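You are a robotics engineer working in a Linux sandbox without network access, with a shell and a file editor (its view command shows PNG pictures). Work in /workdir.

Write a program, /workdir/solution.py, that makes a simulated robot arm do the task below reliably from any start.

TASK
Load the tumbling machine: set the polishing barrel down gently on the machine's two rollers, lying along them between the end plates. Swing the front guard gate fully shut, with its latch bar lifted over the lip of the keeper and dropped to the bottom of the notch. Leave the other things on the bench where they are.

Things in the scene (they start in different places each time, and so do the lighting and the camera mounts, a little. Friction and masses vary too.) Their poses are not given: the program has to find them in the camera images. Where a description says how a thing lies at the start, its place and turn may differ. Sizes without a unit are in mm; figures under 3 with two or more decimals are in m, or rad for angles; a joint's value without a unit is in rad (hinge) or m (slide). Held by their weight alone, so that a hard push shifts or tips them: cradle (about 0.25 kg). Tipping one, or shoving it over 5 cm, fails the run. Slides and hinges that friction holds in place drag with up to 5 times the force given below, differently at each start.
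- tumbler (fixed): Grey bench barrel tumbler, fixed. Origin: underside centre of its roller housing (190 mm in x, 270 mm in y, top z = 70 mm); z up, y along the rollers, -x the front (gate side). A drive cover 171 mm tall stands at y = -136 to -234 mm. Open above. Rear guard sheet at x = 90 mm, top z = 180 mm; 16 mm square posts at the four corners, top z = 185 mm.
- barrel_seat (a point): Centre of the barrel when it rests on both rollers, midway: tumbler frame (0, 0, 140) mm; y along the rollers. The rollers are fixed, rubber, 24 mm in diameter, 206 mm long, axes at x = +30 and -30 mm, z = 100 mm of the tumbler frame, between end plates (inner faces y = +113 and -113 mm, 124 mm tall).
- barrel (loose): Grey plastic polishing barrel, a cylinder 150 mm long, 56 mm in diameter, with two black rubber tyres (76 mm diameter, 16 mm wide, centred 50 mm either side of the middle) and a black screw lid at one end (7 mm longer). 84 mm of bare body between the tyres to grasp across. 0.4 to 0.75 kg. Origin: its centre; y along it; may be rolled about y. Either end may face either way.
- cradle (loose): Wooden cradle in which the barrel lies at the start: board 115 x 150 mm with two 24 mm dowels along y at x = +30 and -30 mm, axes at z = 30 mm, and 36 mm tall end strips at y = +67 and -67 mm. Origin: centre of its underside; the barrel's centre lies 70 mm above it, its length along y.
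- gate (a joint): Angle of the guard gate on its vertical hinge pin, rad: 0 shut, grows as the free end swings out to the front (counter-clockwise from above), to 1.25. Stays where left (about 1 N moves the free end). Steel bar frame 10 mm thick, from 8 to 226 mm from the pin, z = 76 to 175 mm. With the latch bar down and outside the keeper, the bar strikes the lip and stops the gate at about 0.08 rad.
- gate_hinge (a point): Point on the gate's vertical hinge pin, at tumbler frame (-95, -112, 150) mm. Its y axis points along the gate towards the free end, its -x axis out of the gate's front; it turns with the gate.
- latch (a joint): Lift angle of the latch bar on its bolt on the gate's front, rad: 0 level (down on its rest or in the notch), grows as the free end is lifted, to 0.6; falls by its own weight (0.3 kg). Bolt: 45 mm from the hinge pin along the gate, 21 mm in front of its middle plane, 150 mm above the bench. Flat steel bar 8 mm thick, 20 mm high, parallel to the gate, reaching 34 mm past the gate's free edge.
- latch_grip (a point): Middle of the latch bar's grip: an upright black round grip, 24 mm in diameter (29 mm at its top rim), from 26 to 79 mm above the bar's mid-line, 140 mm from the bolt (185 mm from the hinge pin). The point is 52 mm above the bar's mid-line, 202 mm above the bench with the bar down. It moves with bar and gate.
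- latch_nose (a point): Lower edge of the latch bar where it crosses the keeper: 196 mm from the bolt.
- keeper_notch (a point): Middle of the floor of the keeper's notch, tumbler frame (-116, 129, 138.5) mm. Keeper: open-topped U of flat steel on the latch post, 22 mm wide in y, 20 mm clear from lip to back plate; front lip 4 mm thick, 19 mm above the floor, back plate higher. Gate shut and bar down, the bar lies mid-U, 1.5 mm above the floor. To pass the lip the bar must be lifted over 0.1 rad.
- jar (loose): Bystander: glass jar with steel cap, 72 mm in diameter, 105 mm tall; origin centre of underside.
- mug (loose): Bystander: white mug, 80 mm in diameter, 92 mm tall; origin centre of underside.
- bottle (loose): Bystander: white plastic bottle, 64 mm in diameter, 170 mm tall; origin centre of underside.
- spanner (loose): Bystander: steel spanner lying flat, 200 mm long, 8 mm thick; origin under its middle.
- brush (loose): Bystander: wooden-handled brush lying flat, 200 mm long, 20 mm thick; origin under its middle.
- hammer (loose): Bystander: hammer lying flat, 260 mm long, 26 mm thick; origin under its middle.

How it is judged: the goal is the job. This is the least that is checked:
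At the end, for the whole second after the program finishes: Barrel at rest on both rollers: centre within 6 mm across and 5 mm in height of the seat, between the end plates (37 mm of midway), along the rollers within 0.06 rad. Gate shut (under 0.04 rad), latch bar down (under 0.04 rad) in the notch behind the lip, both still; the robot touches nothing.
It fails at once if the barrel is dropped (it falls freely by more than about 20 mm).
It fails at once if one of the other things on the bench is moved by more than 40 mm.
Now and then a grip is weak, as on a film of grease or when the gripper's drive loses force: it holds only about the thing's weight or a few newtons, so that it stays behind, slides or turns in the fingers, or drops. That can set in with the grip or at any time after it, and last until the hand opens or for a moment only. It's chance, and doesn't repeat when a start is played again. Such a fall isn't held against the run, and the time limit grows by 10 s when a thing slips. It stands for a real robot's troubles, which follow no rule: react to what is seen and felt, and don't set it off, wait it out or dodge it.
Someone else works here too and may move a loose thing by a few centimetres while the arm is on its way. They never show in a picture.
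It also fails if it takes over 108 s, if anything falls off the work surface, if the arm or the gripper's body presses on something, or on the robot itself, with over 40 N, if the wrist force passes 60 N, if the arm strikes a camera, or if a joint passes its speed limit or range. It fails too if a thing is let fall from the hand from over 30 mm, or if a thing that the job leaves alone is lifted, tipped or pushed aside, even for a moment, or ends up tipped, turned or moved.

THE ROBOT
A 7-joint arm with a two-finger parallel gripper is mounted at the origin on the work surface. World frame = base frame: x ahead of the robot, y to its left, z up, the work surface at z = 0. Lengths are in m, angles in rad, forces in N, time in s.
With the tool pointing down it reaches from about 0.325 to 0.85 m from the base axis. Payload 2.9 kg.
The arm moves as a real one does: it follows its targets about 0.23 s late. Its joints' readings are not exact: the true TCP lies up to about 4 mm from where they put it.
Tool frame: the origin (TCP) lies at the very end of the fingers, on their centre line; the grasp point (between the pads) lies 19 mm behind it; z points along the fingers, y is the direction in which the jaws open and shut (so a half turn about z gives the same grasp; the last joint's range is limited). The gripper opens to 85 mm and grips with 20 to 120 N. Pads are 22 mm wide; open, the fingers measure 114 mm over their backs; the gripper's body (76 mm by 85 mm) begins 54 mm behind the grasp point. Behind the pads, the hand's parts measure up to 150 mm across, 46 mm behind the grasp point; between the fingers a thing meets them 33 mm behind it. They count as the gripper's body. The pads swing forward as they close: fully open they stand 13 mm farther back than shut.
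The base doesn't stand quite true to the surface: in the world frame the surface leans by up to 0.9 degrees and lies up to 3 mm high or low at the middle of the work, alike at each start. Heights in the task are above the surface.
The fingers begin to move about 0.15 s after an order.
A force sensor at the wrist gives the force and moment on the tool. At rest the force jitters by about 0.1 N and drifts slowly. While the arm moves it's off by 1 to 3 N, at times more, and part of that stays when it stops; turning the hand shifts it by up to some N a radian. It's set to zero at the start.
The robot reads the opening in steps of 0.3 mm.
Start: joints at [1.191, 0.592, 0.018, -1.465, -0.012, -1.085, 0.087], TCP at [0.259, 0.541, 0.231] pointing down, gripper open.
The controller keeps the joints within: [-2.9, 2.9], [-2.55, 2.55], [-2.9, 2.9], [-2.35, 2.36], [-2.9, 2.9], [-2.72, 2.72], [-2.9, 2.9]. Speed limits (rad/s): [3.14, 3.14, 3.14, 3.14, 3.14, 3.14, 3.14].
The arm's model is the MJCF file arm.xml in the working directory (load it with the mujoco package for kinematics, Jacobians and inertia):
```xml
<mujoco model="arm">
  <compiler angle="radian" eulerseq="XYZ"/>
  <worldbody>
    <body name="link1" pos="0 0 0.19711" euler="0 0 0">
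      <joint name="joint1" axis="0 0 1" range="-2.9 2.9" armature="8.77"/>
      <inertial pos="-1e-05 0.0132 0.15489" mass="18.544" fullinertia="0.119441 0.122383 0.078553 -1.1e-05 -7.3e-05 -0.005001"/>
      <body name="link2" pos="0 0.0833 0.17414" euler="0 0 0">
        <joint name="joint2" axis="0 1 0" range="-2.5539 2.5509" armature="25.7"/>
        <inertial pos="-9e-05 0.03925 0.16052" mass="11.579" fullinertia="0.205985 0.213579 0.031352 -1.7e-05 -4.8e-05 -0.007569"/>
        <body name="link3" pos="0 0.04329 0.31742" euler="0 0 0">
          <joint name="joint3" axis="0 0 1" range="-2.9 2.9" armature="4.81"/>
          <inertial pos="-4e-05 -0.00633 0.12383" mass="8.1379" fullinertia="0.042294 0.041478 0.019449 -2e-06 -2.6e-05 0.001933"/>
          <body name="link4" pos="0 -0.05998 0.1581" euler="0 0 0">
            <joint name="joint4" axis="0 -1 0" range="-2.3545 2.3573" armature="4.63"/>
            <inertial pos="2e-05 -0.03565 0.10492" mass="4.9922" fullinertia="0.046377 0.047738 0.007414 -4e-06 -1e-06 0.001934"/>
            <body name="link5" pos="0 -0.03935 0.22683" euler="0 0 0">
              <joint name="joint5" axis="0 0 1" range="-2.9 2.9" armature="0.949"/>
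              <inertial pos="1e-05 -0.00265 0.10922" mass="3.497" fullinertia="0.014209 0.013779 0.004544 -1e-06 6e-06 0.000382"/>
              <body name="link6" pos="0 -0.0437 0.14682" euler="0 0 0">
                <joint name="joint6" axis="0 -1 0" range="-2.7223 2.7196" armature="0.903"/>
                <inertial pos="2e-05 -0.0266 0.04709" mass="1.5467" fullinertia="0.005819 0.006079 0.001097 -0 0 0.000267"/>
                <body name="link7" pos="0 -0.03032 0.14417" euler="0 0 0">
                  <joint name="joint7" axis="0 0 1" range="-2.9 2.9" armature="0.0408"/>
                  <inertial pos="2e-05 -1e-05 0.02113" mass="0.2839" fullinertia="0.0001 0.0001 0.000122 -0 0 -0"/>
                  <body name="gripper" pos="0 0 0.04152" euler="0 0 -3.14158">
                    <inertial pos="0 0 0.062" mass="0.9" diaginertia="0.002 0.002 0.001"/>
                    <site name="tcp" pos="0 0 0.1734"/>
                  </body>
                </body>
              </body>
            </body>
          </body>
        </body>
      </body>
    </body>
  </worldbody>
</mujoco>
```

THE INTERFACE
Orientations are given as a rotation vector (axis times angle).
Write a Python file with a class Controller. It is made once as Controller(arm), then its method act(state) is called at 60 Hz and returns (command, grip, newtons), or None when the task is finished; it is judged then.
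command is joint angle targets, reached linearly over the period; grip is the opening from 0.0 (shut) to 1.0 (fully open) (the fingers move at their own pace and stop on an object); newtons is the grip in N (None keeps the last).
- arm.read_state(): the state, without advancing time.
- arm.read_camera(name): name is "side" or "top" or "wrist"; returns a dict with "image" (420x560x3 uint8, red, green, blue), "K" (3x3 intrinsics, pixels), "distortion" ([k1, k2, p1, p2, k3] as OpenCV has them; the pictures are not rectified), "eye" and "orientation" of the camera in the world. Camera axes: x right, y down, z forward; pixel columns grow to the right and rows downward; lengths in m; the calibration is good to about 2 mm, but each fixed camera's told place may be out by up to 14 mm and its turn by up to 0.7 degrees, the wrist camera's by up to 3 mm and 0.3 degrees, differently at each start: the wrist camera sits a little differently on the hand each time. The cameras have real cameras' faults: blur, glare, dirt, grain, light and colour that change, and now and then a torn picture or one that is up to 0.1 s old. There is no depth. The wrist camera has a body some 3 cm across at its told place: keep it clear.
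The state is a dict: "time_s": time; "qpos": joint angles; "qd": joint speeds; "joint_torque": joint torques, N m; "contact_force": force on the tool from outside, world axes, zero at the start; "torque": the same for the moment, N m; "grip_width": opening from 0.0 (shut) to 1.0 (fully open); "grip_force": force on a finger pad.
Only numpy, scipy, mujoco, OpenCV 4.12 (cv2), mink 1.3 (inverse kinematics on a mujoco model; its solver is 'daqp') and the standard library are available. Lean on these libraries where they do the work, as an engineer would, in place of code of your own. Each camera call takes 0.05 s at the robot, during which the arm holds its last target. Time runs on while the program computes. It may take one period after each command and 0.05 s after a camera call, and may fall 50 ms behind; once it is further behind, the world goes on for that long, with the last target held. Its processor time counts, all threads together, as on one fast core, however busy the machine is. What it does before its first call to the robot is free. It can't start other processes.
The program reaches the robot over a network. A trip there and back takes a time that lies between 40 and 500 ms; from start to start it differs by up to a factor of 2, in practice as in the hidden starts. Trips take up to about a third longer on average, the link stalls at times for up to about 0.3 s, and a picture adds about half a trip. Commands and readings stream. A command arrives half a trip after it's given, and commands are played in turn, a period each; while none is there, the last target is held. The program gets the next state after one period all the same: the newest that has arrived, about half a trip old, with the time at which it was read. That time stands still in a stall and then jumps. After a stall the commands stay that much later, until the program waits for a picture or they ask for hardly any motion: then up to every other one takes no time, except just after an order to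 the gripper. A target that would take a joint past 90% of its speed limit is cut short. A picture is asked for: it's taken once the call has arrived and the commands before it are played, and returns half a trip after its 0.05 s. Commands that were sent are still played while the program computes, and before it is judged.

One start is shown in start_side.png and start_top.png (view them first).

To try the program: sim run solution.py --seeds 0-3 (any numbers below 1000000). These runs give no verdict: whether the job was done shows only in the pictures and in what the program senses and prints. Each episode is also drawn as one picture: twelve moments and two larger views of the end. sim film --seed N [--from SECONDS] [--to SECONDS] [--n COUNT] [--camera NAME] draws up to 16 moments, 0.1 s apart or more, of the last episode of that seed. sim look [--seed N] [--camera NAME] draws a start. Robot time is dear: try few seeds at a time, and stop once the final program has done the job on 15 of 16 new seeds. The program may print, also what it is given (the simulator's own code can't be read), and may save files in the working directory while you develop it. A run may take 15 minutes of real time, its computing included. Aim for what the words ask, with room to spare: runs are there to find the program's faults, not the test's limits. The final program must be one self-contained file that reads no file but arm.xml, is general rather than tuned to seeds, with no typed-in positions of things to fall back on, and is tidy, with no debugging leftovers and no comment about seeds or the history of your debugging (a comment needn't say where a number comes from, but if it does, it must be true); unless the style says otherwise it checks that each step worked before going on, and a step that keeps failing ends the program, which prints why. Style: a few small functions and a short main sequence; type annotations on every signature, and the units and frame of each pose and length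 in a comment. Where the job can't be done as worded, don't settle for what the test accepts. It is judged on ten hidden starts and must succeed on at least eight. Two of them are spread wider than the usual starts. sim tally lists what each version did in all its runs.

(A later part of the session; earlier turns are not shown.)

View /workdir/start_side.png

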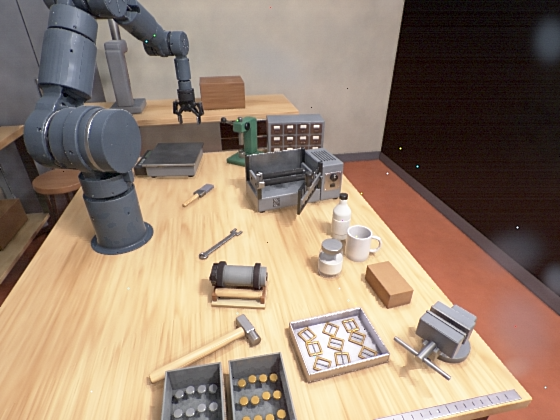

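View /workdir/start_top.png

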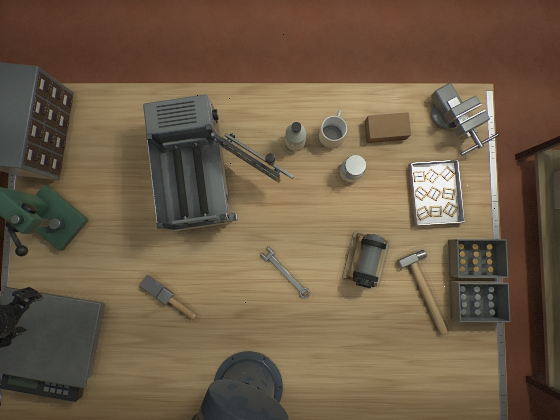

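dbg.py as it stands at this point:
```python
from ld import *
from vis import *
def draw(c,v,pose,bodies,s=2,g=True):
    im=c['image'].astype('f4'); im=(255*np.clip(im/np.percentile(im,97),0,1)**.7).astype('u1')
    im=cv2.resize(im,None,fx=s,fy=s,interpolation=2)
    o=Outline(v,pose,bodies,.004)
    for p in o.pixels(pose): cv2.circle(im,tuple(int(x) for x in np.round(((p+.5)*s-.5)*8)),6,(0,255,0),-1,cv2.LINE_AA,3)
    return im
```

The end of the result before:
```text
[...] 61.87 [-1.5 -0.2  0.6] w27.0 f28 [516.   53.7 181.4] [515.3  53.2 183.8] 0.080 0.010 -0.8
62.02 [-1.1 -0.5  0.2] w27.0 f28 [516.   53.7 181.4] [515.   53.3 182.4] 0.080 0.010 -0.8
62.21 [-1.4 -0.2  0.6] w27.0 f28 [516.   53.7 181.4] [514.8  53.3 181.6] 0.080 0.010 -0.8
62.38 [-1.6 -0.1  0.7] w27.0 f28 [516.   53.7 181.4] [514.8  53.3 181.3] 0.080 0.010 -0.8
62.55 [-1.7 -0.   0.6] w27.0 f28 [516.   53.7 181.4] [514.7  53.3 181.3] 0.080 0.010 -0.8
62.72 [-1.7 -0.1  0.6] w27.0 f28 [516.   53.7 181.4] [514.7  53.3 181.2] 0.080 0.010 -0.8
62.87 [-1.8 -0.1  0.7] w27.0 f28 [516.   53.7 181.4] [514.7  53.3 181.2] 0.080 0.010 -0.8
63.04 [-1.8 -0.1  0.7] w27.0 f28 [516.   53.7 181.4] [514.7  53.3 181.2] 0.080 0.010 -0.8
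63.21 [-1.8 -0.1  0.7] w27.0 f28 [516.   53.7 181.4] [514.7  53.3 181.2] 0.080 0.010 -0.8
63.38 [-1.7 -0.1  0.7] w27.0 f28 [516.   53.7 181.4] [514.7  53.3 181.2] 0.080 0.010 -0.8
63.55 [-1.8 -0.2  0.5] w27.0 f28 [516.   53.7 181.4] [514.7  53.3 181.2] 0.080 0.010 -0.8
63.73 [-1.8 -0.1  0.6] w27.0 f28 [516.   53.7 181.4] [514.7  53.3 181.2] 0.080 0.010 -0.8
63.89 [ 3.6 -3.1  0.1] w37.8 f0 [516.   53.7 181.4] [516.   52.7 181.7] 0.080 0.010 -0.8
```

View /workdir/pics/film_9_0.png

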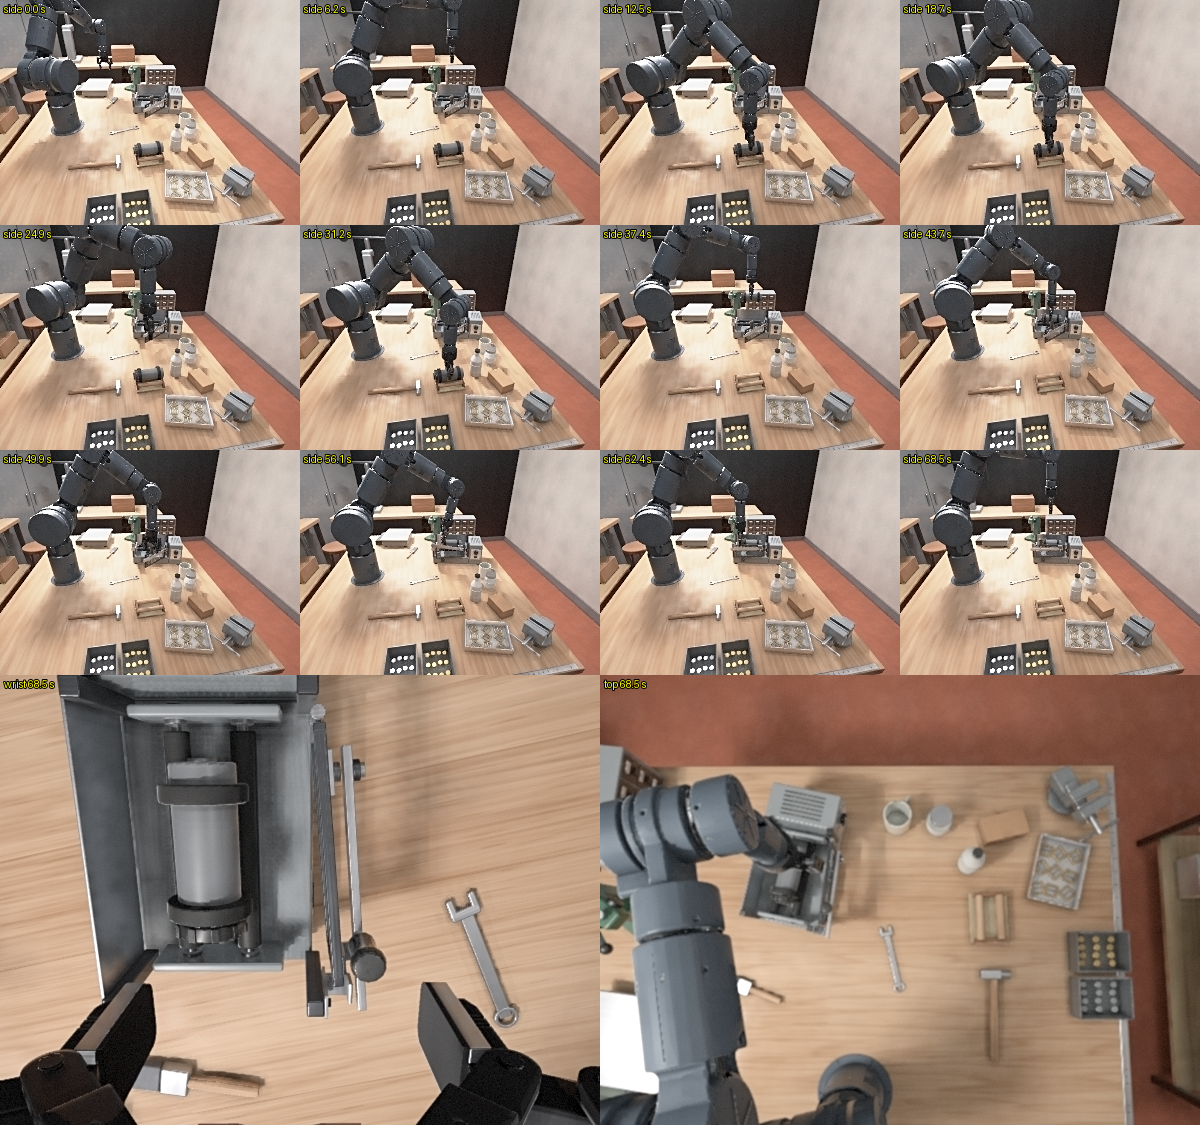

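```bash
cd /workdir; cat > x.py <<'E'

import pickle
def main(h):
    h.target.update(np.asarray(h.state["qpos"]))
    R=np.diag([1.,-1,-1])
    yield from h.move((np.array([.52,.05,.3]),R)); yield from h.pause(1.5)
    for dz,sp,st in [(.018,.05,0),(-.01,.03,0),(.004,.02,0),(-.015,.006,1)]:
        yield from h.move(h.shifted(dz*UP),sp,steady=st); yield from h.pause(2.5)
    yield from h.move(h.shifted(.03*UP),.03)
    yield from h.move(h.shifted(np.array([-.05,.1,0])),.04); yield from h.pause(2.5)
class Controller(Controller):
    L=[]
    def act(s,st):
        r=super().act(st)
        s.L.append(np.r_[st['time_s'],s.hand.target.q,st['qpos'],st['joint_torque'],s.hand.pose()[0],s.hand.pose(True)[0],st['contact_force']])
        if r is None: np.save('d/id.npy',s.L)
        return r
E
cat vis.py ctl.py x.py > p2.py; sim run p2.py --seeds 0; cat > pl.py <<'E'
import numpy as np,cv2
def plot(t,rows,f,W=1800,H=220):
    out=[]
    for name,ys in rows:
        im=np.full((H,W,3),255,'u1');lo=min(y.min() for y in ys);hi=max(y.max() for y in ys)+1e-9
        for s in range(int(t[0])+1,int(t[-1])+1):
            x=int((s-t[0])/(t[-1]-t[0])*W);cv2.line(im,(x,0),(x,H),(225,225,225));cv2.putText(im,str(s),(x,H-3),0,.35,(0,0,0))
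        if lo<0<hi: y=int(H-10-(0-lo)/(hi-lo)*(H-25));cv2.line(im,(0,y),(W,y),(190,190,190))
        for y,c in zip(ys,[(0,0,255),(0,160,0),(255,0,0),(0,0,0)]):
            cv2.polylines(im,[np.c_[(t-t[0])/(t[-1]-t[0])*W,H-10-(y-lo)/(hi-lo)*(H-25)].astype('i4')],False,c)
        cv2.putText(im,f'{name} {lo:.2f}..{hi:.2f}',(5,14),0,.5,(0,0,0));im[-1]=0;out.append(im)
    cv2.imwrite(f,np.vstack(out))
E
python -c "
from pl import *
L=np.load('d/id.npy');L=L[L[:,0]>3.5];t=L[:,0]
plot(t,[('z',[L[:,24]*1e3,L[:,27]*1e3]),('x',[L[:,22]*1e3,L[:,25]*1e3])]+[(f'q{j+1} mrad',[L[:,1+j]*1e3,L[:,8+j]*1e3]) for j in (1,3,5)]+[(f'tau{j+1}',[L[:,15+j]]) for j in (1,3)]+[('F',list(L[:,28:31].T))],'d/m.png')"
```

View /workdir/d/m.png

```text
seed 0: ran (26.72 s)
  peaks (forces smoothed over 0.04 s; joint_speed as a share of its limit): {'wrist_N': 1.38, 'joint_speed': 0.27}
seed 0 drawn, picture: /workdir/pics/film_10_0.png
1 run
```

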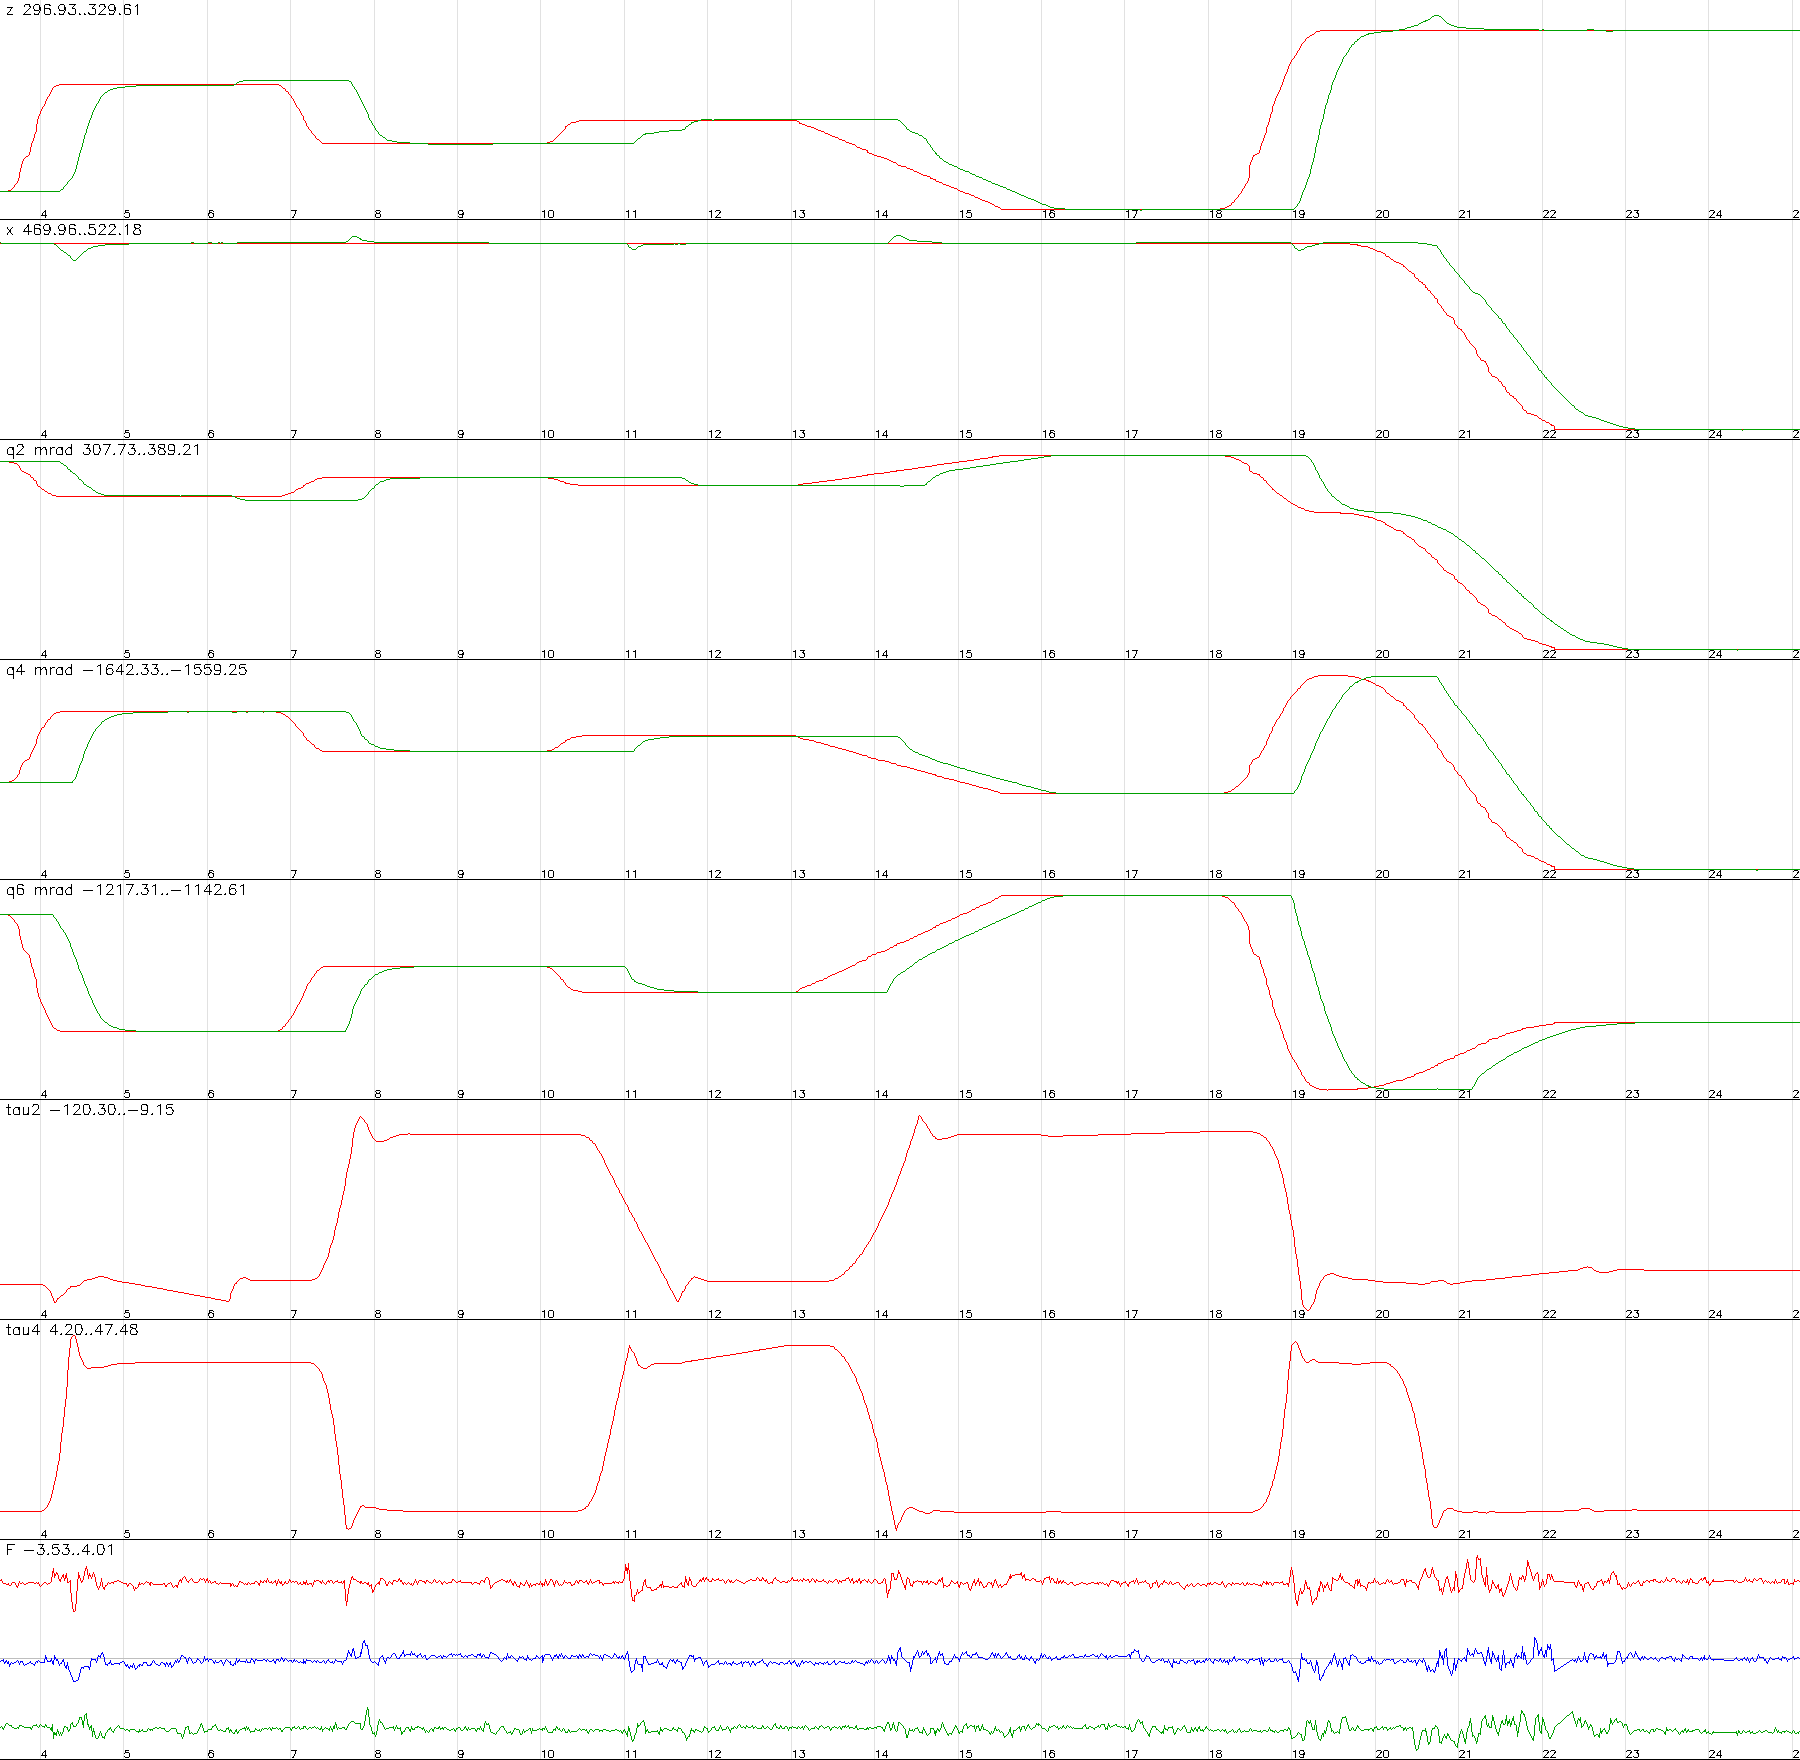

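```bash
cd /workdir; cat > t8.py <<'E'
from dbg import *
P,L=pickle.load(open('d/r_45612.pkl','rb'))
LW={TX:.02,TY:.02,TZ:.01,TYAW:.1,TPITCH:.01,TROLL:.01,GATE:.1}
def lin(c,w,s1,s2):
    v=View(c,w)
    if s2==0: return v
    rgb=cv2.GaussianBlur(c['image'].astype('f4'),(0,0),s1);fl=.12*np.median(rgb)+3;m=cv2.GaussianBlur(rgb,(0,0),s2);o=[]
    for d in ((1,0),(0,1)):
        g=cv2.Sobel(rgb,cv2.CV_32F,*d,scale=1/8);r=g/(m+2*fl)
        o+= [g.mean(2)/(m.mean(2)+fl),1.5*(r[...,0]-r[...,2])]
    v.slopes=np.dstack(o).astype('f4');v.grain=.012+1.5*np.median(np.linalg.norm(v.slopes,axis=2));return v
Q=np.load('d/q.npy');PP=np.load('d/pp.npy')
for s1,s2 in [(.9,0),(.9,2.5),(.9,4),(1.2,4)]:
    print(s1,s2)
    for c in P[-2:]:
        v=lin(c,.085,s1,s2);p=refine([v],c['scene'],[1],LW);p=fit_barrel(v,p,.006,0);print('  ',p[TZ],(p[BX:BX+3]-site(p,'seat')[0]),p[BPITCH],support(v,p,[1]),support(v,p,[4]))
    Z=[];S=[]
    for d,p in zip(D,Q):
        V=[lin(d[0][k],.085,s1,s2) for k in (2,3,4)];R=[refine([v],p,[1,2,3],LW) for v in V];Z.append([r[TZ] for r in R]);S.append([support(v,r,[1,2,3]) for v,r in zip(V,R)])
    print(np.mean(Z,0),np.std(Z,0),np.mean(S),np.min(S))
    print(np.array([[ (lambda v:(lambda q:q[BZ])(find_barrel(v,p,[.07],0)))(lin(d[0][k],.085,s1,s2)) for d,p in zip(D,PP)] for k in (5,6)]))
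O=[draw(c,View(c,c['width']),fit_barrel(View(c,c['width']),P[i+1]['scene'] if c['width']>.08 else changed(c['scene'],dict(zip((BX,BY,BZ),c['pose'][0]+[0,0,.016]))),.012,.3),[4],1) for i,c in enumerate(P[:-1]) if c['name']=='wrist']
mont(O,4,'d/m.png')
E
OPENBLAS_NUM_THREADS=1 python t8.py
```

View /workdir/d/m.png

```text
0.9 0
   -0.004323375242459451 [ 0.002  -0.0012  0.0054] 0.009492053288260192 0.6342208314588574 0.5539752995836094
   -0.004427950344787744 [ 0.0019 -0.0007  0.0041] 0.013121333391867707 0.6247095956071138 0.5574183008361017
[-0.0047 -0.004  -0.0038] [0.0012 0.0013 0.0012] 0.6557789230979459 0.563654810611659
[[0.0687 0.0679 0.0655 0.0652 0.0672 0.0664 0.0651]
 [0.0676 0.0647 0.0657 0.0649 0.0577 0.067  0.0665]]
0.9 2.5
   -0.004354588904037901 [ 0.0018 -0.0011  0.0051] 0.009343802086662956 0.6285769026878333 0.551554415435202
   -0.004138835565764232 [ 0.0018 -0.0006  0.0038] 0.01302691929375506 0.6201244574648807 0.5533412615673178
[-0.0044 -0.0037 -0.0035] [0.0012 0.0013 0.0011] 0.6511211311189646 0.5544319308012744
[[0.0692 0.0693 0.0655 0.0662 0.0666 0.0675 0.0665]
 [0.0678 0.0656 0.0658 0.0649 0.0613 0.0683 0.067 ]]
0.9 4
   -0.004298061149125075 [ 0.0018 -0.0011  0.0049] 0.008437331052986656 0.6251119124291716 0.5475932196342382
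   -0.004157102823620916 [ 0.0017 -0.0006  0.0036] 0.013331353523770663 0.6155172744934884 0.5481537463076069
[-0.0043 -0.0036 -0.0033] [0.0012 0.0014 0.0011] 0.6483985324146667 0.5504521148587455
[[0.0697 0.0699 0.0659 0.0664 0.0666 0.0681 0.0669]
 [0.068  0.0659 0.0659 0.0649 0.0614 0.0684 0.0671]]
1.2 4
   -0.003979949467619282 [ 0.0019 -0.0011  0.0048] 0.006227877180305454 0.6140265597871744 0.5199447531886809
   -0.004085762279197056 [ 0.0018 -0.0005  0.0038] 0.012193179564412938 0.6034907210212812 0.5305358748276064
[-0.0044 -0.0037 -0.0035] [0.0013 0.0013 0.0013] 0.6460566090864441 0.5663287357682752
[[0.0686 0.0698 0.0657 0.0663 0.065  0.0676 0.0664]
 [0.0675 0.0655 0.066  0.065  0.0596 0.0683 0.0671]]
```

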